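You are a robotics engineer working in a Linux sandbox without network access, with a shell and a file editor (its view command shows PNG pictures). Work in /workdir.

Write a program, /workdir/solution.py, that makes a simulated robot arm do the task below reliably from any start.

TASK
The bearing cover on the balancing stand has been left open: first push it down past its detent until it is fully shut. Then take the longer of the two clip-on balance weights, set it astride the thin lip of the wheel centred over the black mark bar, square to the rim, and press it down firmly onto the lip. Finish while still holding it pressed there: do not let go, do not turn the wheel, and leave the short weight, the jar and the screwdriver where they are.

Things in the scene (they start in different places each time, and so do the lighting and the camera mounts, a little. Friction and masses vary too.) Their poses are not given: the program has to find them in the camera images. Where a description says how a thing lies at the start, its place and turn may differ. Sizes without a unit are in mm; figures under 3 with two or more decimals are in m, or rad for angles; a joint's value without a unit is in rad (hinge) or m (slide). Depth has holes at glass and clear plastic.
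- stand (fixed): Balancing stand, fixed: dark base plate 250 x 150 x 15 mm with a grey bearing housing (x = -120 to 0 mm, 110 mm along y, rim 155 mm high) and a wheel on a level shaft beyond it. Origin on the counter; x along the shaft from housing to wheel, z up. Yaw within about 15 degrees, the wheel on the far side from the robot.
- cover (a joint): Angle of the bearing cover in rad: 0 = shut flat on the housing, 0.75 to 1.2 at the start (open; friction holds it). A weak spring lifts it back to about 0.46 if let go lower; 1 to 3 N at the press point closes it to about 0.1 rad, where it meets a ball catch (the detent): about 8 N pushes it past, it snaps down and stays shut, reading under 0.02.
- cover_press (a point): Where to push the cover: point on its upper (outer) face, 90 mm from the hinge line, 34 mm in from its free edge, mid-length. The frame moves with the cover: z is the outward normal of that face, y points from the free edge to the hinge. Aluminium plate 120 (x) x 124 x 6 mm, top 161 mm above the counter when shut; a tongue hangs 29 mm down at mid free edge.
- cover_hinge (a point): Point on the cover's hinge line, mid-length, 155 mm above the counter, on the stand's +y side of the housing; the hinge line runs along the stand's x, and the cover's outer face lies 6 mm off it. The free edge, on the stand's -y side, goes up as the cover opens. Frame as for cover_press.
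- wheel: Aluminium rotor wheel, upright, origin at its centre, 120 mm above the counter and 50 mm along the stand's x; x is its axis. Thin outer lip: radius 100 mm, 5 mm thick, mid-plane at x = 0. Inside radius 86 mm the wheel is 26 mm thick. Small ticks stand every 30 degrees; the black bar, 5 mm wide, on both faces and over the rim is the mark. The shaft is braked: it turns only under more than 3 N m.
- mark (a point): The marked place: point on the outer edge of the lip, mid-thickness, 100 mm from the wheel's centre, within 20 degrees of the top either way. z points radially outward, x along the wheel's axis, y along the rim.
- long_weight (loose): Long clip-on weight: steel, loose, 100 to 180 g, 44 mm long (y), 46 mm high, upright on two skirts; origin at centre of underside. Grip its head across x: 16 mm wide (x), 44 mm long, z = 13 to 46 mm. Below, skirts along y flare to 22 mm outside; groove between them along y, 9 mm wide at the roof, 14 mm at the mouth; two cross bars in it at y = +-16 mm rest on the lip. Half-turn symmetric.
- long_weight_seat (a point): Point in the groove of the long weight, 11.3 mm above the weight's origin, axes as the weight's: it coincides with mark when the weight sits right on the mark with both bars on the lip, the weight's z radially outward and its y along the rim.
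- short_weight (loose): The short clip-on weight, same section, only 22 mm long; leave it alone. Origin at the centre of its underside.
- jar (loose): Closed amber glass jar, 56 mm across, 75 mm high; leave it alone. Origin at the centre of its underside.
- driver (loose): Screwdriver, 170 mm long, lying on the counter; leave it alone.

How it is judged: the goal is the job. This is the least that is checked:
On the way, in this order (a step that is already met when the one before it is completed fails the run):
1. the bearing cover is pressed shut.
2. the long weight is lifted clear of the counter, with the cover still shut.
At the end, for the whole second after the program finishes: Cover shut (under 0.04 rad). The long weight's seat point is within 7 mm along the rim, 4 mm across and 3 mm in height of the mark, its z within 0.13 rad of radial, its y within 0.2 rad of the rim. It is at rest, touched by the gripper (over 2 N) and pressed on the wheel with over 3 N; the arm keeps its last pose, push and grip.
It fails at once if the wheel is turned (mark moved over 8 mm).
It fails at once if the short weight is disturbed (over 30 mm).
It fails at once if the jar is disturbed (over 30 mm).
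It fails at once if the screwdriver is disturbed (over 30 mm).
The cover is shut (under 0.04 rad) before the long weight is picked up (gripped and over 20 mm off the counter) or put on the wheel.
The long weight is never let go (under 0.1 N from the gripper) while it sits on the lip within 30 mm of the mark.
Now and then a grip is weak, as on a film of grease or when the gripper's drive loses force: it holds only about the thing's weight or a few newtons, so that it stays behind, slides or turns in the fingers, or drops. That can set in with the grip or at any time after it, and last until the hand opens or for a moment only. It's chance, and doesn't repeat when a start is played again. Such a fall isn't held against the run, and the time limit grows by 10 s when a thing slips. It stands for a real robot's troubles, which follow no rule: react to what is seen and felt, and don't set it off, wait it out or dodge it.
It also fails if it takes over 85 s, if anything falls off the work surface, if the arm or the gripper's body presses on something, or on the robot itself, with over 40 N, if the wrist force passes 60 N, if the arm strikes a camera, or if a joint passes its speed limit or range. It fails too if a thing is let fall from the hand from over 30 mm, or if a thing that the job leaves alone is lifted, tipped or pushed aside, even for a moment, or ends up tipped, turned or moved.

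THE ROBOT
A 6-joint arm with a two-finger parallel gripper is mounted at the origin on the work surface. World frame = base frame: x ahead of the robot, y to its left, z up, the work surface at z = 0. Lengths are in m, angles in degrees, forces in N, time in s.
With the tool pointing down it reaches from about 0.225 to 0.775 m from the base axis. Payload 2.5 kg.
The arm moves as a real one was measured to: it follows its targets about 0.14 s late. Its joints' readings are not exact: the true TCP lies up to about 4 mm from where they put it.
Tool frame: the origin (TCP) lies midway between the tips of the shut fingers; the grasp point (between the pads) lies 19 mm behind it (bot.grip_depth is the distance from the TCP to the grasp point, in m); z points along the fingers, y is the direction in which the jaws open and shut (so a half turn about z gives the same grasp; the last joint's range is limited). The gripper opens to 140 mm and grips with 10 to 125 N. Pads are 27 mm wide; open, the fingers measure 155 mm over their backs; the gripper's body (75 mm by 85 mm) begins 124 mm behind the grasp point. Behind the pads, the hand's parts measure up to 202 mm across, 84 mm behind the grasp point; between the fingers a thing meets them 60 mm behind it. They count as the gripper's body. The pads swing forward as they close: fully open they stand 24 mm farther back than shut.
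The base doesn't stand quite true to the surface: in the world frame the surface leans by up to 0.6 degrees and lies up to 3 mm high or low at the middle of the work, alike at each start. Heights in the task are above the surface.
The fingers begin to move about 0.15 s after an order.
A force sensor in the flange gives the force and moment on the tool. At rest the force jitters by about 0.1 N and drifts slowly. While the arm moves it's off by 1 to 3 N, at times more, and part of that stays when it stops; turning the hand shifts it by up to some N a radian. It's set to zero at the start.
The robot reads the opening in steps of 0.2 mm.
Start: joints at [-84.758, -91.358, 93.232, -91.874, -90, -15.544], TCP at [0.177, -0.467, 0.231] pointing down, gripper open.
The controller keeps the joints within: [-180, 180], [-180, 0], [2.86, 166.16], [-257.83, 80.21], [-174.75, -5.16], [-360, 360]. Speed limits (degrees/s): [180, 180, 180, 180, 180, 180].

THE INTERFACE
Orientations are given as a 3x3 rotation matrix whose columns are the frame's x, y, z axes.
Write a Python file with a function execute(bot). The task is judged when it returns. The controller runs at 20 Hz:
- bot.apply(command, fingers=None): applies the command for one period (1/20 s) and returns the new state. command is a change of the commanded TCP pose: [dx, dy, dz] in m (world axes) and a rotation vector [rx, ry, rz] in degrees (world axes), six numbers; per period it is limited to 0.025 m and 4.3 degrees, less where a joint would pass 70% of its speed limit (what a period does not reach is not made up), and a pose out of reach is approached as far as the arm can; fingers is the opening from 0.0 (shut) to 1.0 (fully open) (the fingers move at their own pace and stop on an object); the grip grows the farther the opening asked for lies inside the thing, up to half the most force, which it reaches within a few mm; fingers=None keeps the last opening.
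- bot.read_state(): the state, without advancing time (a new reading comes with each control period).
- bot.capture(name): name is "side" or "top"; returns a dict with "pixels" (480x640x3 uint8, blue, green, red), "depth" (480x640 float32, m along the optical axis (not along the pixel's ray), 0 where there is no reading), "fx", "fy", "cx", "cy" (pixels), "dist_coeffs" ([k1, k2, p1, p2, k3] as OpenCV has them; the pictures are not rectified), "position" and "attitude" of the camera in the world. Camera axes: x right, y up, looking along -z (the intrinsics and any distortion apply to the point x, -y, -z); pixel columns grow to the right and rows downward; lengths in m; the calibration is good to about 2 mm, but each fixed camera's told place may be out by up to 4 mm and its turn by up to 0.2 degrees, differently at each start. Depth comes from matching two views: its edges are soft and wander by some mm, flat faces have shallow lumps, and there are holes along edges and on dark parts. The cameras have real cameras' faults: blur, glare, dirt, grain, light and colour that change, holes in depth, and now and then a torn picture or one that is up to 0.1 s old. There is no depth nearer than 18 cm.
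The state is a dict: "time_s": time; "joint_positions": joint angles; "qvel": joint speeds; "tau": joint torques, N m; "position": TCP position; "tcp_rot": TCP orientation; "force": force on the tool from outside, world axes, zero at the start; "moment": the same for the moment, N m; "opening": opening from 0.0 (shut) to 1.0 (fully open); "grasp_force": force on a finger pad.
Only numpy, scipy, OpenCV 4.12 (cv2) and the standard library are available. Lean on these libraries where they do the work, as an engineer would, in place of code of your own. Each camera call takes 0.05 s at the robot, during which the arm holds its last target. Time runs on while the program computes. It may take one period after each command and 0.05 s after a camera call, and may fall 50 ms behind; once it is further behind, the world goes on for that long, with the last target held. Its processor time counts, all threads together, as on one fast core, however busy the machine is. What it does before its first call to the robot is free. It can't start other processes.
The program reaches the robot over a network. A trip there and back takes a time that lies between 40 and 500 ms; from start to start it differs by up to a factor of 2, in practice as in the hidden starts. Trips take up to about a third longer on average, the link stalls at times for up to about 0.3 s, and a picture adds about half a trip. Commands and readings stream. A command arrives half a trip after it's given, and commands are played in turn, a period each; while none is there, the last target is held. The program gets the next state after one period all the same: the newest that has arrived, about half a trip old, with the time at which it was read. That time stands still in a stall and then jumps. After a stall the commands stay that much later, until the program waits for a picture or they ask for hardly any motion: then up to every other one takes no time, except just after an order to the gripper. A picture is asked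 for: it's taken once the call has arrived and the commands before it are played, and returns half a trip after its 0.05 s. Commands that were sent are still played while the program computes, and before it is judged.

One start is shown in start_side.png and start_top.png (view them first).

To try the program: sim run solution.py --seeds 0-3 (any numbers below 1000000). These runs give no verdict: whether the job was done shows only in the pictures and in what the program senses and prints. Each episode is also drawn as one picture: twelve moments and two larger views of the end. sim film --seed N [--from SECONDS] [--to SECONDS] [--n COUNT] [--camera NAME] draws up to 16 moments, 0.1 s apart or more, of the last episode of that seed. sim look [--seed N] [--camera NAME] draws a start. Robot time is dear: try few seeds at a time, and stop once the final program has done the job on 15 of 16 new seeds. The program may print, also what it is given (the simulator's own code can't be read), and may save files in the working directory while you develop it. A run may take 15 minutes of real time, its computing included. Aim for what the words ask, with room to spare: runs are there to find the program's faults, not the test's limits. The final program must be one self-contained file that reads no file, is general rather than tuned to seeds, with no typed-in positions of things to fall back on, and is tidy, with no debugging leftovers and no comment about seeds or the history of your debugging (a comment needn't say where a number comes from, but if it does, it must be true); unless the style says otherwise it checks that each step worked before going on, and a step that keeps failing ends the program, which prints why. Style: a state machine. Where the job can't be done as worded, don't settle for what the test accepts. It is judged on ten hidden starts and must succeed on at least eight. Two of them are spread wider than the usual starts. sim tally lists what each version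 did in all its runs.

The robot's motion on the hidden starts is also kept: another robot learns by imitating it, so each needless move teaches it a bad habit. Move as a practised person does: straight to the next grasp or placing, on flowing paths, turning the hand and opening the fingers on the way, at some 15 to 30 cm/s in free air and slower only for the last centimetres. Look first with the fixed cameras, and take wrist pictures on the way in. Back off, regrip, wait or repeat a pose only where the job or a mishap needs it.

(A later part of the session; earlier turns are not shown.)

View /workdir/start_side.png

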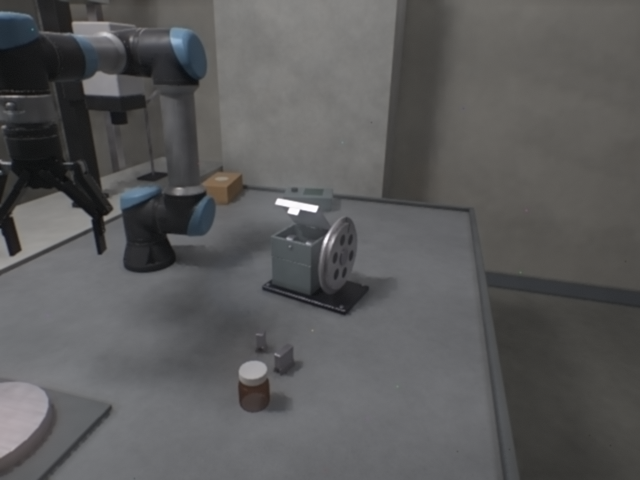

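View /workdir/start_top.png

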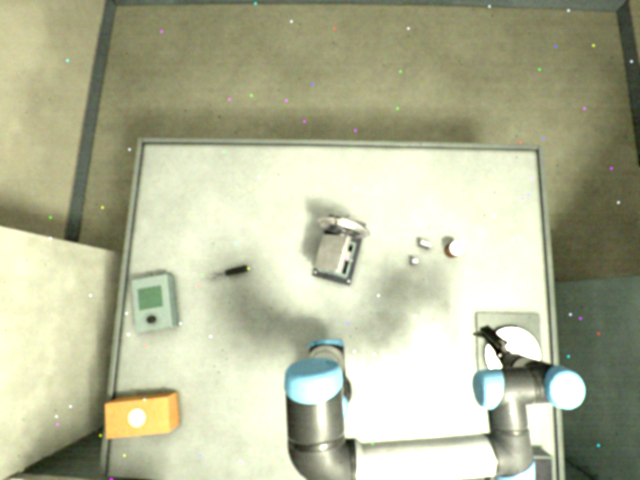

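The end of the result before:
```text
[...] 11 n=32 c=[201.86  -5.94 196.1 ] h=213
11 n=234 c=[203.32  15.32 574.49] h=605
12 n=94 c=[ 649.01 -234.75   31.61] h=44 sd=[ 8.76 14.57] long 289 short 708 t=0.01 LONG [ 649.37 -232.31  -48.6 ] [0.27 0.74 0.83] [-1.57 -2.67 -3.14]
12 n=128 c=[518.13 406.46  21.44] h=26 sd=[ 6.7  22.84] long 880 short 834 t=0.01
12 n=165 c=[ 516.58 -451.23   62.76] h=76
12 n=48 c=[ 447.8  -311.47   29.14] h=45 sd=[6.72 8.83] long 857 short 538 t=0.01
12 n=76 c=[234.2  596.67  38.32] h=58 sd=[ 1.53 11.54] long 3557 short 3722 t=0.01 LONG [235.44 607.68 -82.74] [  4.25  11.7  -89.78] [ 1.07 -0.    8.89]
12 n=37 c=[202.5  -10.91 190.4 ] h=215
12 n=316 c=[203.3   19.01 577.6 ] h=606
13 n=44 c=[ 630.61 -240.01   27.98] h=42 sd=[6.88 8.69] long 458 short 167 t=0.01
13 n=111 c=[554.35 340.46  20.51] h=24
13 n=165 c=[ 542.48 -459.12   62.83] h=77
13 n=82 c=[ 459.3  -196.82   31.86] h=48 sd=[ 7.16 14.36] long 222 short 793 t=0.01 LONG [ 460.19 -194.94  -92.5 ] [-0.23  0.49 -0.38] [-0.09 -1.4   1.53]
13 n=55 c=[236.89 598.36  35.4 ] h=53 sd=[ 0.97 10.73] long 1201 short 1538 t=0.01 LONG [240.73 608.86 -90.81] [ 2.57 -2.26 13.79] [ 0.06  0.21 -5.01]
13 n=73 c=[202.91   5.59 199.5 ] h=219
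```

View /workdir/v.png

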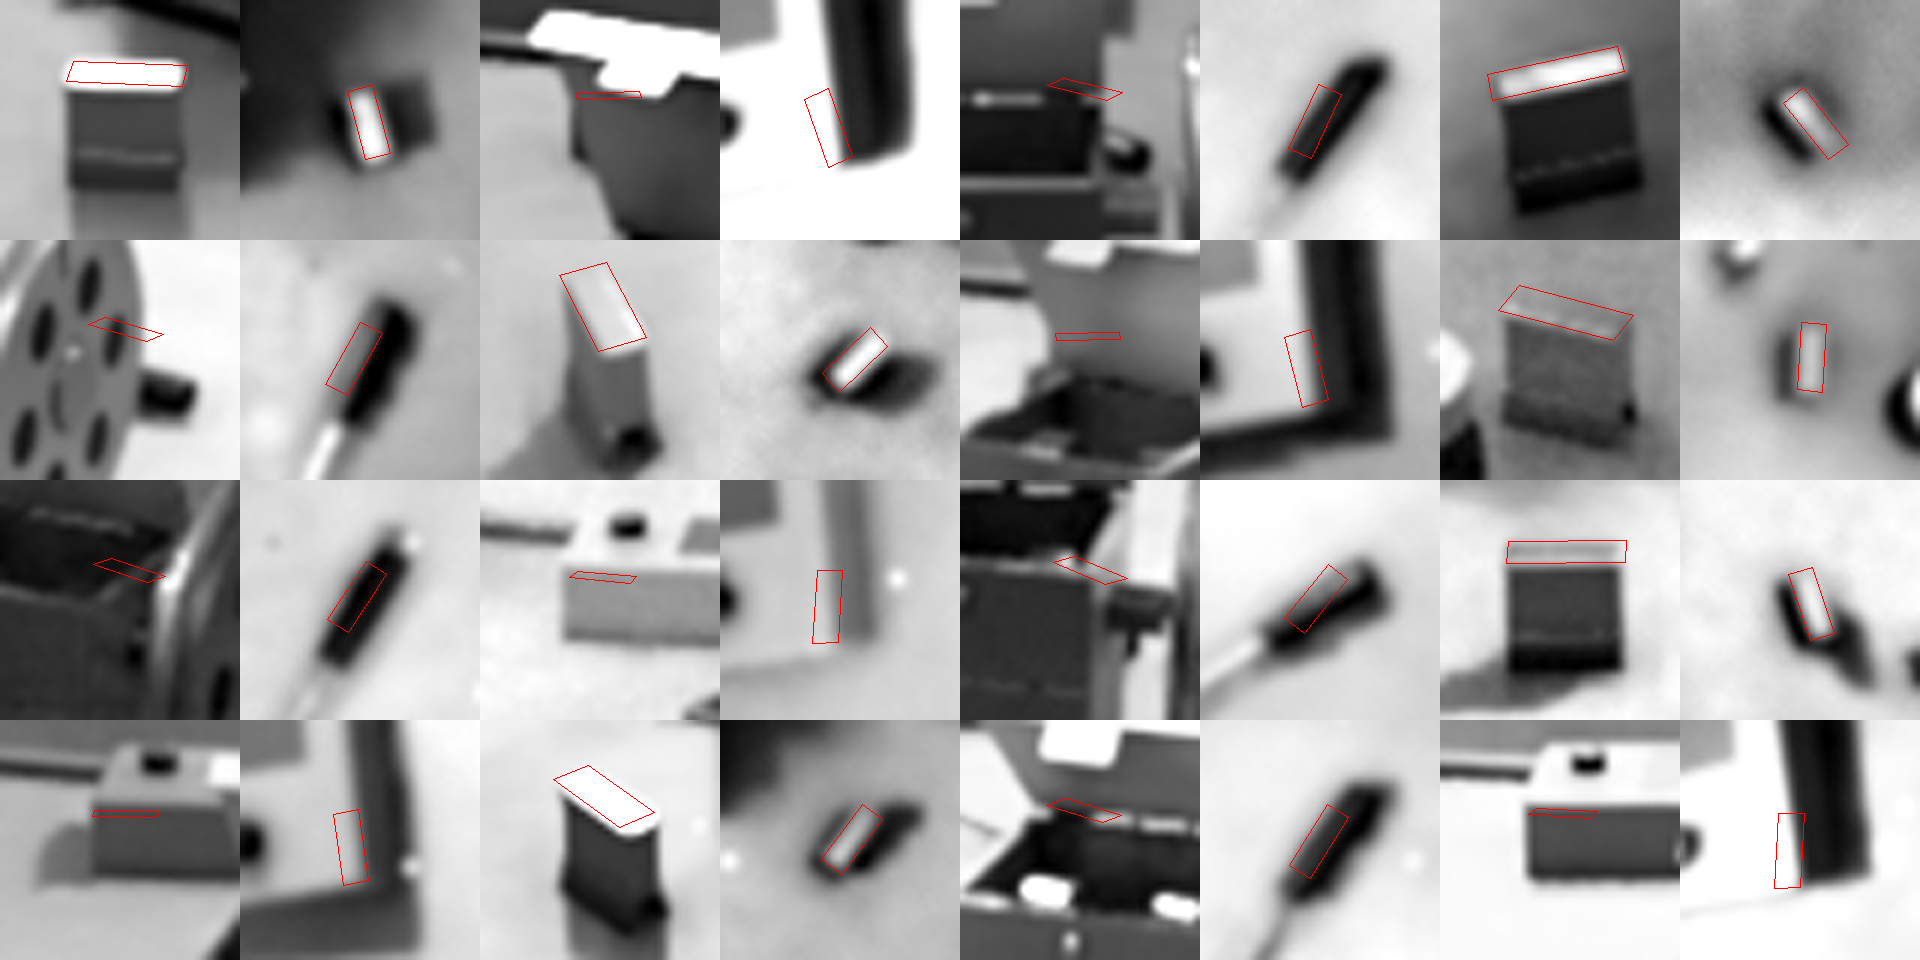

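```bash
cd /workdir; cat > core.py <<'EOF'
import cv2
import numpy as np
from scipy import ndimage
from scipy.interpolate import BSpline
from scipy.optimize import least_squares
from scipy.spatial.transform import Rotation

cv2.setNumThreads(1)
DT = 0.05
X, Y, Z = np.eye(3)
HINGE = np.array([-0.060, 0.059, 0.155])
HUB = np.array([0.050, 0.0, 0.120])
MID = np.array([0.5, -0.1, 0.0])

def rot(v): return Rotation.from_rotvec(v).as_matrix()
def rotvec(R): return Rotation.from_matrix(R).as_rotvec()
def norm(v): return np.linalg.norm(v, axis=-1)

def hit_box(o, d, lo, hi):
    a, b = (lo - o)[:, None] / d, (hi - o)[:, None] / d
    near, far = np.minimum(a, b).max(0), np.maximum(a, b).min(0)
    return np.where(near < far, near, np.inf)

def hit_disc(o, d, x0, x1, radius):
    oy, oz = o[1:] - HUB[1:]
    A, B = d[1] ** 2 + d[2] ** 2, oy * d[1] + oz * d[2]
    D = B * B - A * (oy * oy + oz * oz - radius * radius)
    root = np.sqrt(np.maximum(D, 0))
    a, b = (x0 - o[0]) / d[0], (x1 - o[0]) / d[0]
    near = np.maximum((-B - root) / A, np.minimum(a, b))
    far = np.minimum((-B + root) / A, np.maximum(a, b))
    return np.where((D > 0) & (near < far), near, np.inf)

class Camera:
    def __init__(self, shots):
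        s = shots[0]
        self.K = np.array([[s["fx"], 0, s["cx"]], [0, s["fy"], s["cy"]], [0, 0, 1]])
        self.dist = s["dist_coeffs"]
        self.R, self.t = s["attitude"], s["position"]
        v, u = np.indices(s["depth"].shape, np.float32)
        n = cv2.undistortPoints(np.dstack([u, v]).reshape(-1, 1, 2), self.K, self.dist).reshape(u.shape + (2,))
        self.rays = np.dstack([n[..., 0], -n[..., 1], -np.ones_like(u)])
        self.load(shots)
        self.level()

    def load(self, shots):
        depths = np.array([s["depth"] for s in shots])
        count = (depths > 0).sum(0)
        self.depth = depths.sum(0) / np.maximum(count, 1)
        self.valid = 2 * count >= len(shots)
        self.gray = np.mean([cv2.cvtColor(s["pixels"], cv2.COLOR_BGR2GRAY) for s in shots], 0, np.float32)

    def cloud(self):
        return (self.rays * self.depth[..., None]) @ self.R.T + self.t

    def level(self):
        p = self.cloud()[self.valid][::3] - MID
        p = p[(abs(p) < [0.3, 0.45, 0.02]).all(1)]
        A, keep = np.c_[p[:, :2], np.ones(len(p))], slice(None)
        for _ in range(4):
            self.plane = np.linalg.lstsq(A[keep], p[keep, 2], rcond=None)[0]
            r = p[:, 2] - A @ self.plane
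            keep = abs(r) < 2.5 * r[keep].std()
        L = rot([-self.plane[1], self.plane[0], 0])
        self.R, self.t = L @ self.R, L @ (self.t - MID - self.plane[2] * Z) + MID

    def project(self, p):
        q = (np.reshape(p, (-1, 3)) - self.t) @ self.R * [1, -1, -1]
        uv = cv2.projectPoints(q, np.zeros(3), np.zeros(3), self.K, self.dist)[0]
        return uv.reshape(np.shape(p)[:-1] + (2,))

    def log_gray(self, p):
        uv = self.project(p).astype(np.float32)
        return cv2.remap(np.log(self.gray + 10), uv[..., 0], uv[..., 1], cv2.INTER_CUBIC)

class Patch:
    def __init__(self, cam, centre, half):
        signs = np.array(np.meshgrid(*[(-1, 1)] * 3)).reshape(3, -1).T
        uv = cam.project(centre + signs * half).astype(int)
        (u0, v0), (u1, v1) = np.maximum(uv.min(0) - 2, 0), uv.max(0) + 3
        self.window = window = np.s_[v0:v1, u0:u1]
        self.depth, self.valid = cam.depth[window], cam.valid[window]
        rays = cv2.resize(cam.rays[window], None, fx=2, fy=2)
        self.shape, self.eye = rays.shape[:2], cam.t
        self.d = cam.R @ rays.reshape(-1, 3).T
        self.counter = -self.eye[2] / self.d[2]

    def rays(self, R, t):
        return R.T @ (self.eye - t), R.T @ self.d

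    def soften(self, depth):
        blurred = cv2.GaussianBlur(depth.reshape(self.shape), (0, 0), 2.0)
        return cv2.resize(blurred, self.depth.shape[::-1], interpolation=cv2.INTER_AREA)

def fit_depth(patches, render, x, steps, rounds=6):
    x, steps = np.array(x, float), np.array(steps)
    for i in range(rounds):
        if i % 3 == 0:
            J = np.concatenate([np.stack([(p.soften(render(p, x + e)) - p.soften(render(p, x - e)))[p.valid] / 2
                                          for e in np.diag(steps)], 1) for p in patches])
        error, sigma = [], []
        for p in patches:
            model = p.soften(render(p, x))
            slope = cv2.dilate(np.hypot(*np.gradient(model)), np.ones((3, 3)))
            error.append((p.depth - model)[p.valid])
            sigma.append(np.hypot(0.003, 0.6 * slope)[p.valid])
        error, sigma = np.concatenate(error), np.concatenate(sigma)
        A = J.T / (sigma ** 2 + (error / 2.5) ** 2)
        x += steps * np.linalg.solve(A @ J + 0.05 * np.eye(len(x)), A @ error)
    return x, np.log1p((error / 0.01) ** 2).sum()

def upright(x):
    return rot(x[2] * Z), np.array([x[0], x[1], 0.0])

def render_stand(patch, x):
    o, d = patch.rays(*upright(x))
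    housing = hit_box(o, d, (-0.120, -0.055, 0), (0, 0.055, 0.155))
    rim = o[:, None] + d * (0.155 - o[2]) / d[2]
    hollow = (abs(rim[0] + 0.060) < 0.054) & (abs(rim[1]) < 0.049)
    walls = [(np.array(c) - o)[:, None] / d[:, hollow] for c in ((-0.114, -0.049, 0.1), (-0.006, 0.049, 0.2))]
    housing[hollow] = np.maximum(*walls).min(0)
    R = rot(x[3] * X)
    oc, dc = R @ (o - HINGE), R @ d
    return np.minimum.reduce([
        patch.counter, housing, hit_box(o, d, (-0.140, -0.075, 0), (0.110, 0.075, 0.015)),
        hit_disc(o, d, 0.0475, 0.0525, 0.100), hit_disc(o, d, 0.037, 0.063, 0.086),
        hit_disc(o, d, -0.120, 0.050, 0.012), hit_disc(o, d, 0.030, 0.070, 0.018),
        hit_box(oc, dc, (-0.060, -0.124, 0), (0.060, 0, 0.006)),
        hit_box(oc, dc, (-0.060, -0.124, -0.013), (0.060, -0.120, 0)),
        hit_box(oc, dc, (-0.015, -0.124, -0.029), (0.015, -0.120, 0))])

def stand_distance(x, points):
    def solid(d):
        return norm(np.maximum(d, 0)) + np.minimum(d.max(1), 0)
    R, t = upright(x)
    p = (points - t) @ R
    c = (p - HINGE) @ rot(-x[3] * X)
    w = np.c_[abs(p[:, 0] - HUB[0]), norm(p[:, 1:] - HUB[1:])]
    return np.minimum.reduce([solid(abs(p - [-0.060, 0, 0.0775]) - [0.060, 0.055, 0.0775]),
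                              solid(abs(c - [0, -0.062, 0.003]) - [0.060, 0.062, 0.003]),
                              solid(w - [0.0025, 0.100]), solid(w - [0.013, 0.086])])

def find_stand(side, top):
    P = top.cloud()
    tall = top.valid & (abs(P - [0.55, 0, 0.2]) < [0.32, 0.45, 0.1]).all(-1)
    labels, _ = ndimage.label(ndimage.binary_closing(tall, iterations=2) | tall)
    c = P[tall & (labels == np.bincount(labels[tall]).argmax())].mean(0)
    points = np.vstack([Q[cam.valid & (norm(Q[..., :2] - c[:2]) < 0.17) & (abs(Q[..., 2] - 0.165) < 0.135)][::k]
                        for cam, Q, k in ((side, side.cloud(), 12), (top, P, 4))])
    fits = [least_squares(stand_distance, [c[0] + 0.02, c[1], yaw, 0.95], args=(points,), loss="cauchy",
                          f_scale=0.006, x_scale=[0.01, 0.01, 0.1, 0.1], max_nfev=25,
                          bounds=([-2, -2, -1, 0], [2, 2, 1, 1.5])) for yaw in (-0.25, 0.25)]
    x = min(fits, key=lambda f: f.cost).x
    poses = [fit_depth([Patch(cam, [x[0] - 0.015, x[1], 0.135], [0.135, 0.11, 0.135])], render_stand, x,
                       [0.0015, 0.0015, 0.015, 0.02])[0] for cam in (side, top)]
    x = np.mean(poses, 0)
    for cam, pose in zip((side, top), poses):
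        cam.t = cam.t + np.r_[(x - pose)[:2], 0]
    return x, poses

def find_mark(side, top, stand):
    R, t = upright(stand)
    def on_wheel(x, r, a):
        return (HUB + np.stack(np.broadcast_arrays(x, r * np.sin(a), r * np.cos(a)), -1)) @ R.T + t
    a = np.radians(np.arange(-24, 24.1, 0.25))
    x, r = np.array([[0, 2.5, 2.5, 6, 10, 13, 13], [100, 95, 88, 86, 86, 84, 76]])[..., None] / 1000
    def valley(cam, face):
        left, mid, right = (cam.log_gray(on_wheel(face * x, r, a + k * 0.0055 / r)) for k in (-1, 0, 1))
        return ((left + right) / 2 - mid).mean(0)
    score = valley(top, -1) + valley(side, 1) / 2
    ring = np.radians(np.arange(0, 360, 5.0))
    dx, dz = (g.reshape(-1, 1) for g in np.meshgrid(np.arange(-3, 3.1, 0.5) / 1000, np.arange(-3, 3.1) / 1000))
    shade = side.log_gray(on_wheel(0.013 + dx, 0.050, ring) + dz[..., None] * Z)
    wave = (shade * np.exp(6j * ring)).mean(1)
    best = abs(wave).argmax()
    holes = np.angle(wave[best]) / 6
    coh=abs(wave[best]) * 2 ** 0.5 / shade[best].std()
    print('mark bar %.1f (%.2f) holes %.1f (%.2f)'%(np.degrees(a[score.argmax()]),score.max(),np.degrees(holes),coh))
    if coh > 0.8:
        score[abs(a - holes) > 0.04] = -np.inf
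        return 0.65 * holes + 0.35 * a[score.argmax()]
    return a[score.argmax()]

def weight_depth(patch, R, t, length=0.044):
    o, d = patch.rays(R, t)
    return np.minimum(hit_box(o, d, (-0.008, -length / 2, 0.012), (0.008, length / 2, 0.046)),
                      hit_box(o, d, (-0.010, -length / 2, 0), (0.010, length / 2, 0.012)))

def blobs(top):
    P = top.cloud()
    raised = cv2.GaussianBlur(np.where(top.valid, P[..., 2], 0), (0, 0), 0.8) > 0.014
    labels, _ = ndimage.label(raised)
    out=[]
    for k, window in enumerate(ndimage.find_objects(labels), 1):
        p = P[window][(labels[window] == k) & top.valid[window]]
        if 15 < len(p) < 400 and 0.2 < norm(p.mean(0)[:2]) < 0.85: out.append(p)
    return out

def find_weight(side, top):
    found = []
    for p in blobs(top):
        if len(p) < 170 and 0.033 < np.percentile(p[:, 2], 90) < 0.056:
            c = p.mean(0)
            axis = np.linalg.eigh(np.cov(p[:, :2].T))[1][:, 0]
            patches = [Patch(cam, [c[0], c[1], 0.023], [0.027, 0.027, 0.023]) for cam in (side, top)]
            (x, long), (_, short) = (
                fit_depth(patches, lambda p, x: np.minimum(p.counter, weight_depth(p, *upright(x), length)),
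                          [c[0], c[1], np.arctan2(axis[1], axis[0])], [0.0015, 0.0015, 0.07]) for length in (0.044, 0.022))
            found.append((long / short, x))
    return min(found, key=lambda f: f[0])[1]

class Arm:
    def __init__(self, bot):
        self.bot, self.state = bot, bot.read_state()
        self.p, self.R = self.state["position"].copy(), self.state["tcp_rot"].copy()
        self.log=[]; self.tag=''

    def step(self, p=None, R=None, fingers=None):
        p, R = self.p if p is None else p, self.R if R is None else R
        command = np.r_[p - self.p, np.degrees(rotvec(R @ self.R.T))]
        self.state = self.bot.apply(command, fingers)
        self.p, self.R = p, R
        self.log.append((self.tag,p,R,self.state))

    def path(self, via, R=None, speed=0.28, end_speed=0.0, start_speed=0., slow=None, turn=(0, 0.9)):
        points = np.vstack([self.p, via])
        k = min(3, len(points) - 1)
        knots = np.r_[[0] * k, np.linspace(0, 1, len(points) - k + 1), [1] * k]
        curve = BSpline(knots, points, k)(np.linspace(0, 1, 300))
        return self.timed(curve,R,speed,end_speed,start_speed,slow,turn)

    def timed(self,curve,R=None, speed=0.28, end_speed=0.0, start_speed=0., slow=None, turn=(0, 0.9)):
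        ACC=.6
        ds = np.maximum(norm(np.diff(curve, axis=0)), 1e-9)
        s = np.r_[0, np.cumsum(ds)]
        bend = norm(np.gradient(np.gradient(curve, s, axis=0), s, axis=0))
        v = np.minimum(speed, np.sqrt(1.0 / np.maximum(bend, 1e-6)))
        if slow: v = np.minimum(v, np.where(s > s[-1] - slow[0], slow[1], np.inf))
        v[0], v[-1] = start_speed, end_speed
        v = np.sqrt((v ** 2 + 2 * ACC * abs(s[:, None] - s)).min(1))
        t = np.r_[0, np.cumsum(2 * ds / (v[1:] + v[:-1]))]
        R0 = self.R
        w = rotvec((R0 if R is None else R) @ R0.T)
        T = max(t[-1], 1.5 * norm(w) / 1.3 / (turn[1] - turn[0]))
        for u in np.linspace(0, 1, int(np.ceil(T / DT)) + 1)[1:]:
            f = np.clip((u - turn[0]) / (turn[1] - turn[0]), 0, 1)
            yield np.array([np.interp(u * t[-1], t, c) for c in curve.T]), rot(w * f * f * (3 - 2 * f)) @ R0
EOF
cat > exp1.py <<'EOF'
import pickle,os
def execute(bot):
    out={}
    arm=Arm(bot)
    try: run(bot,arm,out)
    finally:
        out['log']=arm.log
        name='logs/e_%d.pkl'%int(out['stand'][0]*1e5); print(name); pickle.dump(out,open(name,'wb'))
def run(bot,arm,out):
    np.set_printoptions(precision=4,suppress=True)
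    sh={n:[] for n in('side','top')}
    for i in range(2):
        for n in sh: sh[n].append(bot.capture(n))
    out['sh']=sh
    side,top=Camera(sh['side']),Camera(sh['top'])
    stand,poses=find_stand(side,top); mark=find_mark(side,top,stand); w=find_weight(side,top)
    out.update(stand=stand,mark=mark,w=w); print(stand,poses[0]-poses[1],mark,w)
    pl=(side.plane+top.plane)/2; L=rot([pl[1],-pl[0],0]); W=lambda p:(p-MID)@L.T+MID+pl[2]*Z
    Rs,ts=upright(stand); S=lambda p:W(np.asarray(p)@Rs.T+ts)
    Rh=L@Rs@np.array([[0,-1,0],[-1,0,0],[0,0,-1.]])
    def tip(a,r=.09): return S(HINGE+rot(-a*X)@[0,-r,.006]+[0,.012,0])
    def shot(tag):
        out[tag]=dict(p=arm.p,R=arm.R,side=bot.capture('side'),top=bot.capture('top'),state=bot.read_state())
    def go(g,f=None):
        for p,R in g: arm.step(p,R,f)
    def wait(n,f=None):
        for i in range(n): arm.step(fingers=f)
    a=stand[3]; arm.tag='toCover'
    hi=tip(a+.25)[2]; ztop=max(hi,.155+.124*np.sin(a))+.04
    p1=arm.p.copy(); p1[2]=ztop+.02; p1[1]+=.1
    p2=S([-.06,-.1,ztop+.01]); p3=S([-.06,.06,ztop+.01])
    go(arm.path([p1,p2,p3,tip(a+.4,.11),tip(a+.1),*[tip(b) for b in np.linspace(a-.1,.17,5)]],Rh,slow=(.1,.1)),0.)
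    wait(10); f0=arm.state['force']; arm.tag='press'
    z0=tip(0)[2]
    while arm.p[2]>z0-.008:
        arm.step(arm.p-Z*(.0003 if arm.p[2]>z0+.005 else .00015))
        if arm.state['position'][2]<z0+.004 and (arm.state['force']-f0)[2]>11: break
    wait(12); print('cover z',arm.state['position'][2]-z0,arm.p[2]-z0,arm.state['force']-f0); shot('pressed')
    arm.tag='toWeight'
    Rw,tw=upright(w); G=np.array([[0,-1,0],[-1,0,0],[0,0,-1.]])
    Rg=min((L@Rw@rot(k*np.pi*Z)@G for k in(0,1)),key=lambda R:norm(rotvec(R@Rh.T)))
    g=W(tw+.018*Z)
    go(arm.path([arm.p+.07*Z,g+.23*Z,g+.12*Z,g+.05*Z,g],Rg,slow=(.03,.06),turn=(.1,.75)),.35)
    wait(8); shot('pre'); arm.tag='grip'; wait(25,0.); print(arm.state['opening']*140,arm.state['grasp_force']); shot('grip')
    arm.tag='carry'
    Rm=rot(-mark*X); n=L@Rs@Rm@Z; Rp=L@Rs@Rm@G
    seat=S(HUB+Rm@[0,0,.1])+n*(.018-.0113)
    h=seat+n*.025
    go(arm.path([g+.08*Z,g+.27*Z,h+n*.04+.01*Z,h],Rp,turn=(.2,.9)))
    arm.tag='hover'; wait(16); shot('hover'); shot('hover2'); wait(4); f0=arm.state['force']; arm.tag='seat'
    out['seat']=seat
    while (arm.p-seat)@n>-.008:
        arm.step(arm.p-n*(.0005 if (arm.p-seat)@n>.017 else .00015))
        if norm(arm.state['force']-f0)>6: break
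    arm.tag='hold'; wait(30); print('seat',(arm.state['position']-seat)@(L@Rs@Rm),(arm.state['force']-f0)@(L@Rs@Rm)); shot('end')
EOF
mkdir -p logs; cat core.py exp1.py > e.py; sim run e.py --seeds 0-1
```

```text
seed 0: ran (29.57 s, 0.53 s of it while the program computed)
  peaks (forces smoothed over 0.04 s; joint_speed as a share of its limit): {'wrist_N': 24.54, 'joint_speed': 0.39}
  printed:
    mark bar -16.8 (0.29) holes -16.6 (0.97)
    [ 0.5469 -0.0489 -0.2458  1.1147] [-0.0054 -0.0004  0.0097  0.0052] -0.2908293409024143 [ 0.4849 -0.2211 -1.3446]
    cover z 0.0025677768200889073 0.0012090788867161195 [-9.2433 -0.2973 21.4027]
    13.838 62.673901319503784
    seat [ 0.0003 -0.      0.    ] [-1.6075  0.2356 13.1313]
    logs/e_54691.pkl
seed 1: ran (32.14 s, 0.47 s of it while the program computed)
  peaks (forces smoothed over 0.04 s; joint_speed as a share of its limit): {'wrist_N': 26.23, 'joint_speed': 0.24}
  printed:
    mark bar 3.7 (0.23) holes 22.8 (0.06)
    [0.5645 0.0444 0.2175 0.8898] [ 0.0034 -0.006   0.0177  0.0072] 0.06544984694978735 [ 0.3936 -0.3603 -0.9576]
    cover z 0.0036370805760708724 0.002109736716058991 [-8.8737 -1.7344 22.7877]
    13.838 62.49930962221697
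    seat [ 0.0003 -0.0001  0.0001] [-1.1331  1.1462 11.8275]
    logs/e_56453.pkl
seed 0 drawn, picture: /workdir/pics/film_16_0.png
seed 1 drawn, picture: /workdir/pics/film_16_1.png
2 run
```

View /workdir/pics/film_16_0.png

```bash
cd /workdir; cat > lg.py <<'EOF'
import pickle,sys,numpy as np
from core import *
np.set_printoptions(precision=2,suppress=True,linewidth=200,floatmode='fixed',sign=' ')
o=pickle.load(open(sys.argv[1],'rb')); tags=sys.argv[2].split(','); k=int(sys.argv[3])
for i,(tag,p,R,s) in enumerate(o['log']):
    if tag in tags and i%k==0: print(i,tag,'%.2f'%s['time_s'],p*1e3,(s['position']-p)*1e3,s['force'],s['moment']*100,'%.1f %.1f'%(s['opening']*140,s['grasp_force']))
EOF
python3 lg.py logs/e_54691.pkl press,grip,hover,hold 2;python3 lg.py logs/e_54691.pkl toCover,carry,seat 4
```

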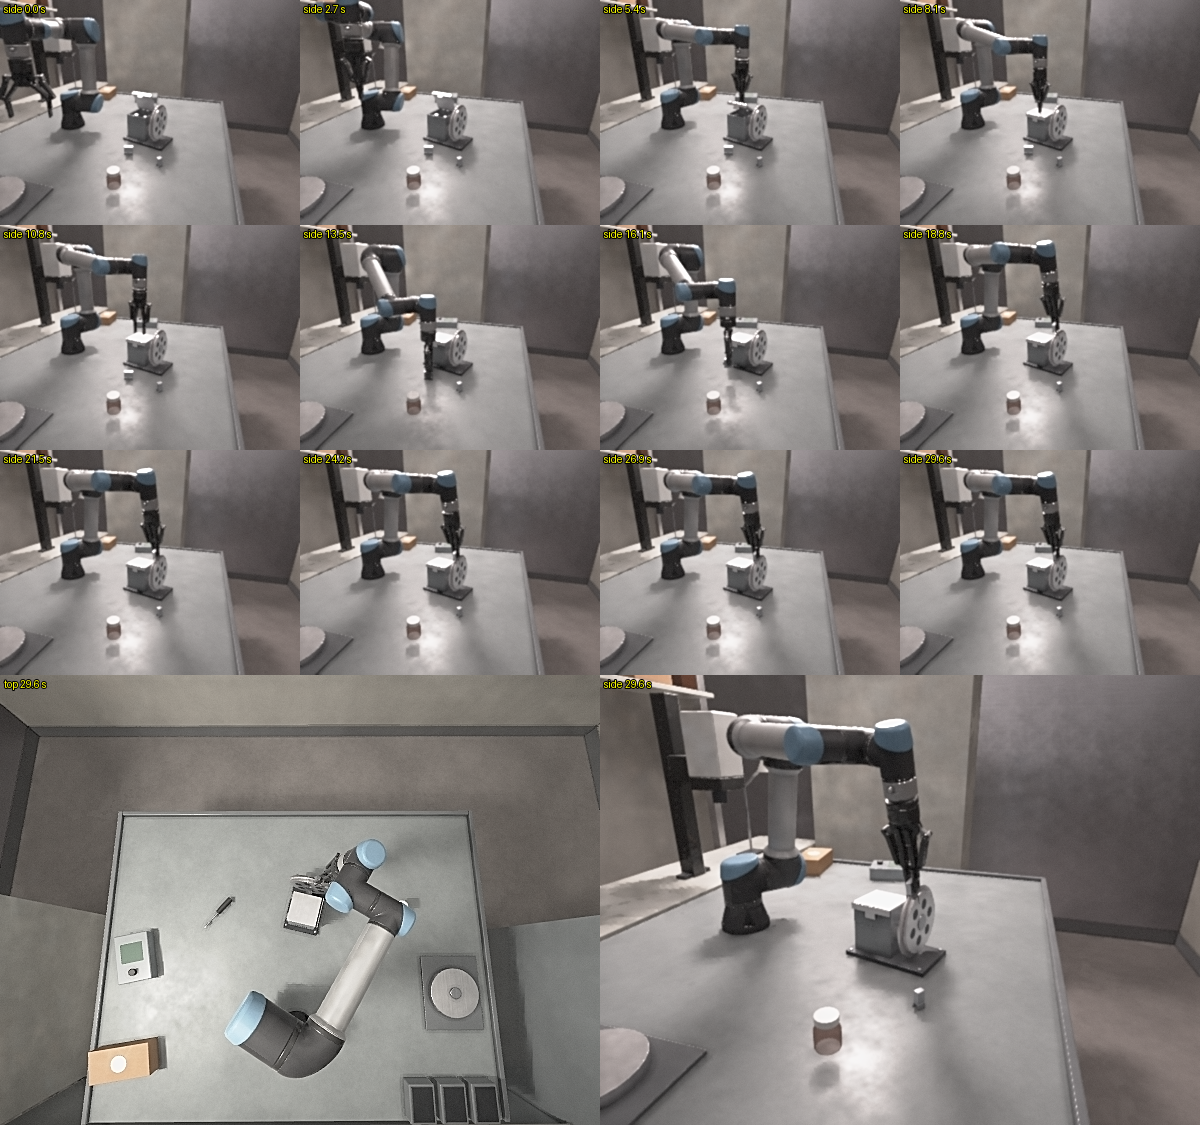

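```text
90 press 6.17 [484.47 -52.03 175.01] [ 0.20  0.33  0.77] [ 3.72  1.59  2.13] [ 87.06 -37.94   0.13] 0.0 1.2
92 press 6.28 [484.47 -52.03 174.41] [ 0.20  0.33  1.36] [ 3.78  1.63  2.30] [ 87.72 -38.11  -0.38] 0.0 1.2
94 press 6.38 [484.47 -52.03 173.81] [ 0.20  0.32  1.81] [ 3.99  1.60  1.92] [ 81.61 -34.45  -0.08] 0.0 1.2
96 press 6.47 [484.47 -52.03 173.21] [ 0.19  0.26  1.95] [ 3.25  1.43  2.87] [ 66.42 -29.64  -0.22] 0.0 1.3
98 press 6.58 [484.47 -52.03 172.61] [ 0.18  0.19  1.95] [ 3.27  0.46  2.82] [ 47.63 -23.19   0.07] 0.0 1.3
100 press 6.67 [484.47 -52.03 172.01] [ 0.17  0.12  2.02] [ 2.89  0.17  3.06] [ 31.72 -16.81   0.28] 0.0 1.3
102 press 6.78 [484.47 -52.03 171.41] [ 0.15  0.05  1.99] [ 2.42 -0.28  2.92] [ 13.78 -11.06   0.39] -0.0 1.4
104 press 6.88 [484.47 -52.03 170.81] [ 0.14 -0.02  2.00] [ 2.40 -0.67  2.90] [-1.22 -5.98  0.40] -0.0 1.4
106 press 6.97 [484.47 -52.03 170.21] [ 0.22 -0.10  2.25] [ 0.54 -0.06  9.22] [14.06 60.53 -2.00] 0.0 4.5
108 press 7.08 [484.47 -52.03 169.61] [ 0.23 -0.16  2.38] [ 0.44 -0.70  9.21] [ 0.12 76.36 -1.63] 0.0 4.6
110 press 7.18 [484.47 -52.03 169.01] [ 0.21 -0.22  2.40] [-0.20 -0.89  9.40] [-17.79  78.30  -2.26] 0.0 4.4
112 press 7.28 [484.47 -52.03 168.41] [ 0.19 -0.29  2.44] [ 0.53 -1.61  8.36] [-36.31  76.00  -1.29] 0.0 4.2
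114 press 7.38 [484.47 -52.03 167.81] [ 0.16 -0.36  2.35] [ 0.67 -2.92  8.05] [-56.78  73.77  -1.48] 0.0 3.8
116 press 7.47 [484.47 -52.03 167.21] [ 0.15 -0.41  2.36] [ 0.87 -3.19  6.93] [-75.52  68.74  -1.47] 0.0 3.5
118 press 7.58 [484.47 -52.03 166.61] [ 0.12 -0.47  2.26] [ 1.36 -3.55  6.35] [-92.21  60.90  -0.37] 0.0 3.0
120 press 7.67 [484.47 -52.03 166.01] [ 0.10 -0.51  2.27] [ 1.19 -3.74  5.49] [-103.19   51.95   -0.14] 0.0 2.6
122 press 7.78 [484.47 -52.03 165.41] [ 0.09 -0.54  2.16] [ 1.93 -3.74  3.76] [-110.68   38.55    0.72] -0.0 2.1
124 press 7.88 [484.47 -52.03 165.11] [ 0.08 -0.51  1.79] [ 2.17 -4.28  3.63] [-102.77   18.91   -0.06] -0.0 1.5
126 press 7.97 [484.47 -52.03 164.81] [ 0.09 -0.38  1.47] [ 2.44 -3.31  2.09] [-71.98  -1.04   0.19] -0.0 1.0
128 press 8.07 [484.47 -52.03 164.51] [ 0.08 -0.20  1.15] [ 3.47 -1.63  1.10] [-35.22 -14.02   1.06] 0.0 0.4
130 press 8.18 [484.47 -52.03 164.21] [ 0.03 -0.05  0.95] [ 3.11 -1.42  0.39] [ -6.90 -12.32  -0.42] 0.0 0.0
132 press 8.28 [484.47 -52.03 163.91] [-0.00 -0.01  0.90] [ 2.72 -1.35  0.29] [-6.06 -9.89  0.02] 0.0 0.0
134 press 8.38 [484.47 -52.03 163.61] [ 0.00 -0.00  0.91] [ 2.89 -1.48 -0.04] [ -7.44 -10.10  -0.21] 0.0 0.0
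136 press 8.48 [484.47 -52.03 163.31] [ 0.00  0.00  0.89] [ 2.84 -1.48  0.64] [-5.51 -9.95 -0.51] 0.0 0.0
138 press 8.57 [484.47 -52.03 163.01] [ 0.05 -0.02  1.03] [ 1.85 -1.15  3.46] [  4.97  20.53   0.07] -0.0 1.5
140 press 8.68 [484.47 -52.03 162.71] [ 0.05 -0.03  1.07] [ 1.55 -1.13  3.36] [ 2.31 24.63 -0.29] -0.0 1.6
142 press 8.78 [484.47 -52.03 162.41] [ 0.06 -0.04  1.09] [ 2.01 -1.04  3.55] [-0.99 24.18 -0.21] -0.0 1.6
144 press 8.88 [484.47 -52.03 162.11] [ 0.10 -0.06  1.26] [ 0.30 -0.90  7.54] [ 17.47  73.02   0.17] -0.0 3.7
146 press 8.97 [484.47 -52.03 161.81] [ 0.14 -0.08  1.47] [-0.97 -0.72 11.50] [  32.00  120.40    0.66] 0.0 5.6
148 press 9.07 [484.47 -52.03 161.66] [ 0.18 -0.09  1.54] [-2.55 -0.02 15.31] [  47.92  169.12    2.45] 0.0 7.4
150 press 9.18 [484.47 -52.03 161.66] [ 0.21 -0.11  1.45] [-4.09  0.37 19.22] [  65.54  217.90    3.63] 0.0 9.3
152 press 9.28 [484.47 -52.03 161.66] [ 0.25 -0.12  1.38] [-5.30  1.05 22.69] [  81.58  262.53    4.05] 0.0 10.9
154 press 9.38 [484.47 -52.03 161.66] [ 0.26 -0.12  1.36] [-5.46  1.01 23.33] [  85.73  276.86    4.51] 0.0 11.4
156 press 9.47 [484.47 -52.03 161.66] [ 0.26 -0.12  1.36] [-5.53  1.08 23.42] [  86.05  279.64    4.23] 0.0 11.4
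158 press 9.58 [484.47 -52.03 161.66] [ 0.26 -0.13  1.36] [-5.79  0.82 23.38] [  87.28  279.44    4.48] 0.0 11.5
214 grip 13.57 [ 484.92 -221.21   16.02] [ 0.00 -0.00 -0.00] [ 3.99 -6.87  0.35] [-25.26 -15.10   4.45] 49.0 0.0
216 grip 13.67 [ 484.92 -221.21   16.02] [ 0.00 -0.00 -0.00] [ 4.57 -6.78  0.29] [-24.30 -14.66   4.93] 49.0 0.0
218 grip 13.77 [ 484.92 -221.21   16.02] [ 0.00 -0.00  0.00] [ 4.23 -6.76  0.58] [-24.69 -15.49   4.50] 49.0 0.0
220 grip 13.88 [ 484.92 -221.21   16.02] [-0.00  0.00 -0.01] [ 4.23 -6.84  0.52] [-25.67 -14.61   4.45] 28.8 0.0
222 grip 13.97 [ 484.92 -221.21   16.02] [ 0.24 -0.21  0.30] [ 3.67 -7.03  3.22] [-26.67 -13.41   3.79] 13.8 62.7
224 grip 14.07 [ 484.92 -221.21   16.02] [ 0.22 -0.19  0.27] [ 4.09 -7.02  3.29] [-30.83 -18.42   3.96] 13.8 62.7
226 grip 14.17 [ 484.92 -221.21   16.02] [ 0.23 -0.19  0.28] [ 3.92 -6.73  3.54] [-31.51 -19.21   3.89] 13.8 62.7
228 grip 14.27 [ 484.92 -221.21   16.02] [ 0.22 -0.20  0.28] [ 3.53 -7.22  3.65] [-31.48 -19.29   4.17] 13.8 62.7
230 grip 14.38 [ 484.92 -221.21   16.02] [ 0.23 -0.19  0.28] [ 3.87 -6.88  3.66] [-30.25 -18.26   3.91] 13.8 62.7
232 grip 14.47 [ 484.92 -221.21   16.02] [ 0.23 -0.19  0.28] [ 3.99 -7.08  3.51] [-30.24 -19.96   3.82] 13.8 62.7
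234 grip 14.57 [ 484.92 -221.21   16.02] [ 0.23 -0.19  0.28] [ 4.07 -6.96  3.68] [-31.09 -19.68   5.23] 13.8 62.7
236 grip 14.67 [ 484.92 -221.21   16.02] [ 0.23 -0.19  0.28] [ 3.98 -7.17  3.67] [-30.64 -19.56   4.56] 13.8 62.7
276 hover 17.27 [585.96 -99.83 245.34] [-4.78 -8.46 15.96] [ 3.48 -1.39  0.01] [-64.57  -4.22  -5.40] 13.8 62.3
278 hover 17.38 [585.96 -99.83 245.34] [-1.48 -2.72  6.44] [ 2.97 -1.65 -1.06] [-70.99   1.79  -3.43] 13.8 62.3
280 hover 17.47 [585.96 -99.83 245.34] [-0.56 -0.75  1.94] [ 2.68 -2.24 -0.75] [-75.39   4.20  -2.93] 13.8 62.3
282 hover 17.57 [585.96 -99.83 245.34] [-0.21 -0.15  0.33] [ 2.32 -1.40 -1.34] [-74.08   6.63  -3.18] 13.8 62.3
284 hover 17.67 [585.96 -99.83 245.34] [-0.11 -0.02 -0.04] [ 2.07 -2.04 -0.40] [-74.42   7.38  -4.36] 13.8 62.3
286 hover 17.77 [585.96 -99.83 245.34] [-0.08 -0.01 -0.12] [ 1.90 -1.80 -0.61] [-73.50   7.31  -3.21] 13.8 62.3
288 hover 17.87 [585.96 -99.83 245.34] [-0.07 -0.00 -0.13] [ 2.16 -1.94 -0.39] [-73.62   8.24  -3.03] 13.8 62.3
290 hover 17.97 [585.96 -99.83 245.34] [-0.06  0.00 -0.15] [ 1.99 -1.91 -0.63] [-73.43   6.86  -2.55] 13.8 62.3
292 hover 19.26 [585.96 -99.83 245.34] [-0.07 -0.01 -0.15] [ 2.10 -1.52 -0.61] [-73.43   8.14  -2.65] 13.8 62.3
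294 hover 19.36 [585.96 -99.83 245.34] [-0.07  0.00 -0.14] [ 1.80 -1.65 -0.96] [-73.45   7.06  -2.81] 13.8 62.3
430 hold 26.16 [587.80 -92.42 220.59] [ 0.04 -0.37  1.00] [ 0.94 -3.66  8.24] [-42.89  41.48  11.75] 13.8 63.1
432 hold 26.26 [587.80 -92.42 220.59] [ 0.11 -0.36  0.92] [-0.09 -3.96 11.17] [-32.67  70.68  22.29] 13.8 63.5
434 hold 26.36 [587.80 -92.42 220.59] [ 0.18 -0.36  0.87] [-0.21 -4.35 12.23] [-30.36  68.74  20.56] 13.8 63.6
436 hold 26.46 [587.80 -92.42 220.59] [ 0.19 -0.36  0.87] [-0.55 -4.18 12.64] [-29.63  71.26  22.09] 13.8 63.6
438 hold 26.57 [587.80 -92.42 220.59] [ 0.20 -0.36  0.87] [-0.54 -4.44 12.58] [-28.87  72.20  22.15] 13.8 63.6
440 hold 26.67 [587.80 -92.42 220.59] [ 0.19 -0.36  0.87] [-0.31 -4.42 12.35] [-28.99  73.03  21.97] 13.8 63.6
442 hold 26.76 [587.80 -92.42 220.59] [ 0.19 -0.36  0.86] [-0.43 -4.59 12.27] [-29.46  72.75  22.82] 13.8 63.6
444 hold 26.87 [587.80 -92.42 220.59] [ 0.20 -0.36  0.87] [-0.62 -4.55 12.37] [-30.05  72.36  22.22] 13.8 63.6
446 hold 26.92 [587.80 -92.42 220.59] [ 0.19 -0.36  0.87] [-0.42 -4.44 12.44] [-29.11  73.36  21.80] 13.8 63.6
448 hold 26.92 [587.80 -92.42 220.59] [ 0.19 -0.36  0.87] [-0.42 -4.44 12.44] [-29.11  73.36  21.80] 13.8 63.6
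450 hold 27.16 [587.80 -92.42 220.59] [ 0.19 -0.36  0.86] [-0.50 -4.46 12.34] [-29.90  72.82  22.15] 13.8 63.6
452 hold 27.27 [587.80 -92.42 220.59] [ 0.19 -0.36  0.87] [-0.57 -4.20 12.73] [-29.19  72.80  22.18] 13.8 63.6
454 hold 27.36 [587.80 -92.42 220.59] [ 0.20 -0.36  0.87] [-0.59 -4.40 12.45] [-29.78  72.57  21.74] 13.8 63.6
456 hold 27.47 [587.80 -92.42 220.59] [ 0.19 -0.36  0.86] [-0.53 -4.41 12.52] [-30.35  72.40  22.65] 13.8 63.6
458 hold 27.56 [587.80 -92.42 220.59] [ 0.19 -0.36  0.86] [-0.38 -4.71 12.33] [-29.66  71.66  21.18] 13.8 63.6
0 toCover 1.68 [ 177.53 -465.37  233.12] [-0.08 -2.09 -1.92] [-0.10  0.36 -0.02] [ 1.44  0.54  0.85] 140.1 0.0
4 toCover 1.88 [ 178.40 -453.51  243.69] [ -0.93 -13.58 -12.29] [-0.17 -0.26 -0.50] [-5.39  0.16  0.00] 140.1 0.0
8 toCover 2.08 [ 186.51 -421.40  267.58] [ -8.71 -38.32 -29.53] [-0.54 -0.82 -1.06] [-6.64  3.27  0.19] 107.3 0.0
12 toCover 2.27 [ 208.80 -377.03  291.23] [-27.31 -62.17 -36.55] [-0.55 -0.22 -0.50] [-11.00   8.23   0.35] 59.3 0.0
16 toCover 2.48 [ 239.90 -333.68  306.12] [-42.02 -64.78 -25.50] [-0.85 -0.74 -0.62] [-2.87  5.44 -0.30] 7.3 0.0
20 toCover 2.67 [ 275.77 -292.26  314.46] [-51.91 -64.36 -15.64] [ 0.05  0.29 -0.35] [ 0.18  3.16  0.76] 0.0 0.0
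24 toCover 2.88 [ 314.06 -252.33  318.32] [-56.69 -61.95  -7.90] [ 0.53 -0.55 -0.34] [ 1.25 -0.27 -0.39] 0.0 0.0
28 toCover 3.08 [ 353.31 -213.15  319.19] [-58.91 -60.51  -2.67] [ 0.33  0.49  0.39] [-0.86 -0.51 -0.62] 0.0 0.0
32 toCover 3.27 [ 392.21 -173.63  318.34] [-59.09 -60.58   0.56] [ 0.69 -0.24  0.39] [-0.40 -1.32 -0.66] 0.0 0.0
36 toCover 3.48 [ 428.85 -132.02  317.15] [-55.03 -61.31   1.71] [ 0.86  0.25 -0.37] [-1.83 -3.46 -0.34] 0.0 0.0
40 toCover 3.68 [461.19 -87.02 315.93] [-49.55 -65.81   1.85] [ 1.40 -0.78 -0.04] [-3.24 -6.08  0.09] 0.0 0.0
44 toCover 3.88 [486.26 -37.71 313.41] [-41.42 -73.65   3.26] [ 2.29 -0.58 -0.03] [-5.13 -8.76 -0.32] 0.0 0.0
48 toCover 4.08 [ 500.25   10.34  302.17] [-26.24 -74.60  12.78] [ 2.43 -1.70  0.63] [ -5.98 -10.11  -0.62] 0.0 0.0
52 toCover 4.28 [ 504.32   26.66  273.91] [-10.37 -40.55  35.24] [ 2.53 -0.60  1.13] [  4.37 -12.14  -0.13] 0.0 0.0
56 toCover 4.47 [ 500.68   12.29  247.01] [  2.27   7.71  42.47] [ 2.79  0.93  0.03] [ 13.09 -12.79  -0.67] 0.0 0.0
60 toCover 4.67 [496.62  -3.87 236.31] [  6.03  23.79  22.67] [ 2.50 -0.71 -0.74] [  4.26 -10.90   0.83] 0.0 0.0
64 toCover 4.88 [492.52 -20.16 225.87] [  6.27  24.91  16.10] [ 2.54 -1.16 -0.40] [-2.24 -9.90  1.14] 0.0 0.0
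68 toCover 5.08 [489.08 -33.81 212.00] [  5.59  21.34  19.34] [ 3.32 -0.80  1.27] [  0.50 -32.27   1.10] -0.0 0.6
72 toCover 5.28 [486.46 -44.19 195.38] [  4.74  17.39  24.26] [ 4.47 -0.83  1.06] [ 20.93 -73.16   1.97] 0.0 0.8
76 toCover 5.48 [484.71 -51.08 178.39] [  3.38  11.84  25.33] [ 4.86  0.03  1.30] [ 47.01 -84.31   2.45] 0.0 1.0
80 toCover 5.67 [484.47 -52.03 175.61] [  1.46   4.57  11.43] [ 5.12  1.00  2.22] [ 75.88 -68.23   0.30] 0.0 1.2
84 toCover 5.88 [484.47 -52.03 175.61] [ 0.29  0.73  1.29] [ 4.22  1.04  2.12] [ 78.56 -50.97   0.55] 0.0 1.2
88 toCover 6.08 [484.47 -52.03 175.61] [ 0.20  0.34  0.22] [ 3.61  1.39  2.37] [ 85.84 -38.47   0.57] 0.0 1.2
240 carry 15.47 [ 484.92 -221.21   22.30] [ 0.23 -0.19 -6.00] [ 4.12 -7.07  3.40] [-29.18 -20.40   4.64] 13.8 62.7
244 carry 15.68 [ 484.99 -221.14   50.14] [ -0.27   0.09 -31.92] [ 4.86 -6.85 -2.38] [-23.31 -16.41   4.71] 13.8 62.3
248 carry 15.87 [ 485.84 -220.19   99.04] [ -1.10  -0.82 -63.80] [ 4.38 -6.04 -3.15] [-23.73 -15.38   4.21] 13.8 62.2
252 carry 16.07 [ 489.12 -216.51  152.75] [ -3.70  -4.25 -78.38] [ 4.67 -7.10 -2.26] [-20.70 -11.92   3.30] 13.8 62.3
256 carry 16.27 [ 497.35 -207.30  205.19] [ -9.82 -11.50 -80.55] [ 4.74 -7.05 -2.15] [-28.28 -10.24   1.88] 13.8 62.3
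260 carry 16.48 [ 515.64 -186.83  251.13] [-22.31 -25.60 -71.34] [ 3.91 -4.81 -1.71] [-38.17  -0.86   1.01] 13.8 62.3
264 carry 16.67 [ 546.25 -152.03  277.39] [-40.61 -46.72 -49.76] [ 3.35 -4.05 -0.18] [-54.89  11.08  -0.28] 13.8 62.3
268 carry 16.87 [ 575.78 -116.12  272.35] [-45.56 -55.15  -7.25] [ 3.84 -4.15  0.35] [-65.38  10.64  -2.58] 13.8 62.3
272 carry 17.07 [ 585.34 -101.57  251.33] [-23.51 -32.72  25.44] [ 3.35 -3.04  0.92] [-57.75  -1.62  -4.49] 13.8 62.3
296 seat 19.47 [586.00 -99.69 244.86] [-0.10 -0.14  0.33] [ 1.88 -1.71 -0.43] [-73.31   6.85  -3.86] 13.8 62.3
300 seat 19.66 [586.14 -99.12 242.95] [-0.23 -0.71  2.19] [ 1.95 -1.25 -0.32] [-74.21   7.93  -3.31] 13.8 62.3
304 seat 19.86 [586.28 -98.54 241.04] [-0.27 -0.85  2.66] [ 2.48 -1.70  0.09] [-73.61   7.00  -2.63] 13.8 62.3
308 seat 20.07 [586.42 -97.97 239.13] [-0.27 -0.85  2.67] [ 2.98 -1.31  0.01] [-70.86   4.50  -3.60] 13.8 62.3
312 seat 20.27 [586.56 -97.40 237.22] [-0.28 -0.84  2.69] [ 2.78 -1.43 -0.08] [-72.88   5.00  -3.33] 13.8 62.3
316 seat 20.46 [586.61 -97.23 236.65] [-0.18 -0.47  1.43] [ 2.95 -1.63 -0.04] [-72.78   3.88  -2.95] 13.8 62.3
320 seat 20.66 [586.65 -97.05 236.07] [-0.14 -0.27  0.77] [ 3.15 -1.52 -0.29] [-73.74   4.33  -3.39] 13.8 62.3
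324 seat 20.86 [586.69 -96.88 235.50] [-0.13 -0.26  0.73] [ 3.11 -1.74  0.38] [-72.87   3.12  -3.12] 13.8 62.3
328 seat 21.06 [586.73 -96.71 234.93] [-0.13 -0.26  0.73] [ 2.73 -1.69  0.21] [-73.02   5.68  -2.59] 13.8 62.3
332 seat 21.26 [586.78 -96.54 234.35] [-0.14 -0.26  0.73] [ 2.87 -1.55  0.37] [-72.24   4.17  -3.20] 13.8 62.3
336 seat 21.46 [586.82 -96.37 233.78] [-0.14 -0.26  0.72] [ 2.68 -0.76 -0.02] [-70.10   5.31  -1.97] 13.8 62.3
340 seat 21.66 [586.86 -96.20 233.21] [-0.13 -0.25  0.73] [ 2.72 -1.01 -0.21] [-71.66   5.54  -2.28] 13.8 62.3
344 seat 21.87 [586.90 -96.02 232.63] [-0.13 -0.26  0.71] [ 3.10 -1.13  0.52] [-71.44   4.47  -2.16] 13.8 62.3
348 seat 22.06 [586.95 -95.85 232.06] [-0.13 -0.26  0.73] [ 2.73 -1.01  0.39] [-72.56   4.89  -1.60] 13.8 62.3
352 seat 22.26 [586.99 -95.68 231.49] [-0.14 -0.26  0.73] [ 2.74 -1.15  0.05] [-71.93   5.85  -3.14] 13.8 62.3
356 seat 22.46 [587.03 -95.51 230.91] [-0.13 -0.26  0.73] [ 2.86 -0.79  0.09] [-72.17   4.09  -2.48] 13.8 62.3
360 seat 22.66 [587.07 -95.34 230.34] [-0.14 -0.26  0.73] [ 2.68 -1.36  0.15] [-72.51   5.47  -3.13] 13.8 62.3
364 seat 22.87 [587.12 -95.16 229.77] [-0.14 -0.26  0.70] [ 3.42 -0.77  0.16] [-71.14   4.16  -2.60] 13.8 62.3
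368 seat 23.06 [587.16 -94.99 229.19] [-0.13 -0.26  0.73] [ 2.56 -1.73  0.35] [-73.42   4.38  -2.39] 13.8 62.3
372 seat 23.27 [587.20 -94.82 228.62] [-0.13 -0.25  0.71] [ 2.70 -1.40 -0.04] [-71.86   5.67  -2.77] 13.8 62.3
376 seat 23.46 [587.24 -94.65 228.05] [-0.14 -0.26  0.73] [ 2.71 -1.37  0.52] [-71.47   5.24  -2.24] 13.8 62.3
380 seat 23.67 [587.29 -94.48 227.47] [-0.13 -0.25  0.71] [ 2.36 -1.72 -0.09] [-74.05   5.25  -3.05] 13.8 62.3
384 seat 23.86 [587.33 -94.31 226.90] [-0.14 -0.26  0.72] [ 2.60 -1.80 -0.08] [-74.03   5.20  -3.23] 13.8 62.3
388 seat 24.06 [587.37 -94.13 226.33] [-0.13 -0.26  0.73] [ 2.70 -1.69 -0.45] [-73.22   5.45  -3.17] 13.8 62.3
392 seat 24.26 [587.41 -93.96 225.75] [-0.14 -0.26  0.73] [ 3.16 -1.71 -0.30] [-72.52   3.90  -3.80] 13.8 62.3
396 seat 24.46 [587.46 -93.79 225.18] [-0.13 -0.26  0.73] [ 2.70 -2.08  0.04] [-73.41   4.28  -3.35] 13.8 62.3
400 seat 24.66 [587.50 -93.62 224.61] [-0.14 -0.26  0.72] [ 2.72 -1.02  0.21] [-71.73   4.52  -2.77] 13.8 62.3
404 seat 24.86 [587.54 -93.45 224.03] [-0.14 -0.25  0.73] [ 2.90 -1.25  0.22] [-72.19   6.88  -2.68] 13.8 62.3
408 seat 25.06 [587.58 -93.28 223.46] [-0.14 -0.26  0.73] [ 2.62 -1.64  0.37] [-73.02   5.87  -2.51] 13.8 62.3
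412 seat 25.26 [587.63 -93.10 222.89] [-0.14 -0.25  0.73] [ 2.49 -1.44 -0.16] [-73.14   6.04  -2.25] 13.8 62.3
416 seat 25.46 [587.67 -92.93 222.31] [-0.14 -0.26  0.73] [ 2.18 -1.35 -0.15] [-72.98   5.24  -3.06] 13.8 62.3
420 seat 25.66 [587.71 -92.76 221.74] [-0.14 -0.25  0.73] [ 2.72 -1.25  0.15] [-71.75   5.30  -3.07] 13.8 62.3
424 seat 25.86 [587.75 -92.59 221.17] [-0.12 -0.28  0.76] [ 2.09 -1.52  2.07] [-67.15  12.37   0.02] 13.8 62.4
428 seat 26.06 [587.80 -92.42 220.59] [-0.03 -0.40  1.10] [ 1.01 -3.03  6.87] [-52.33  38.83   9.95] 13.8 62.9
```

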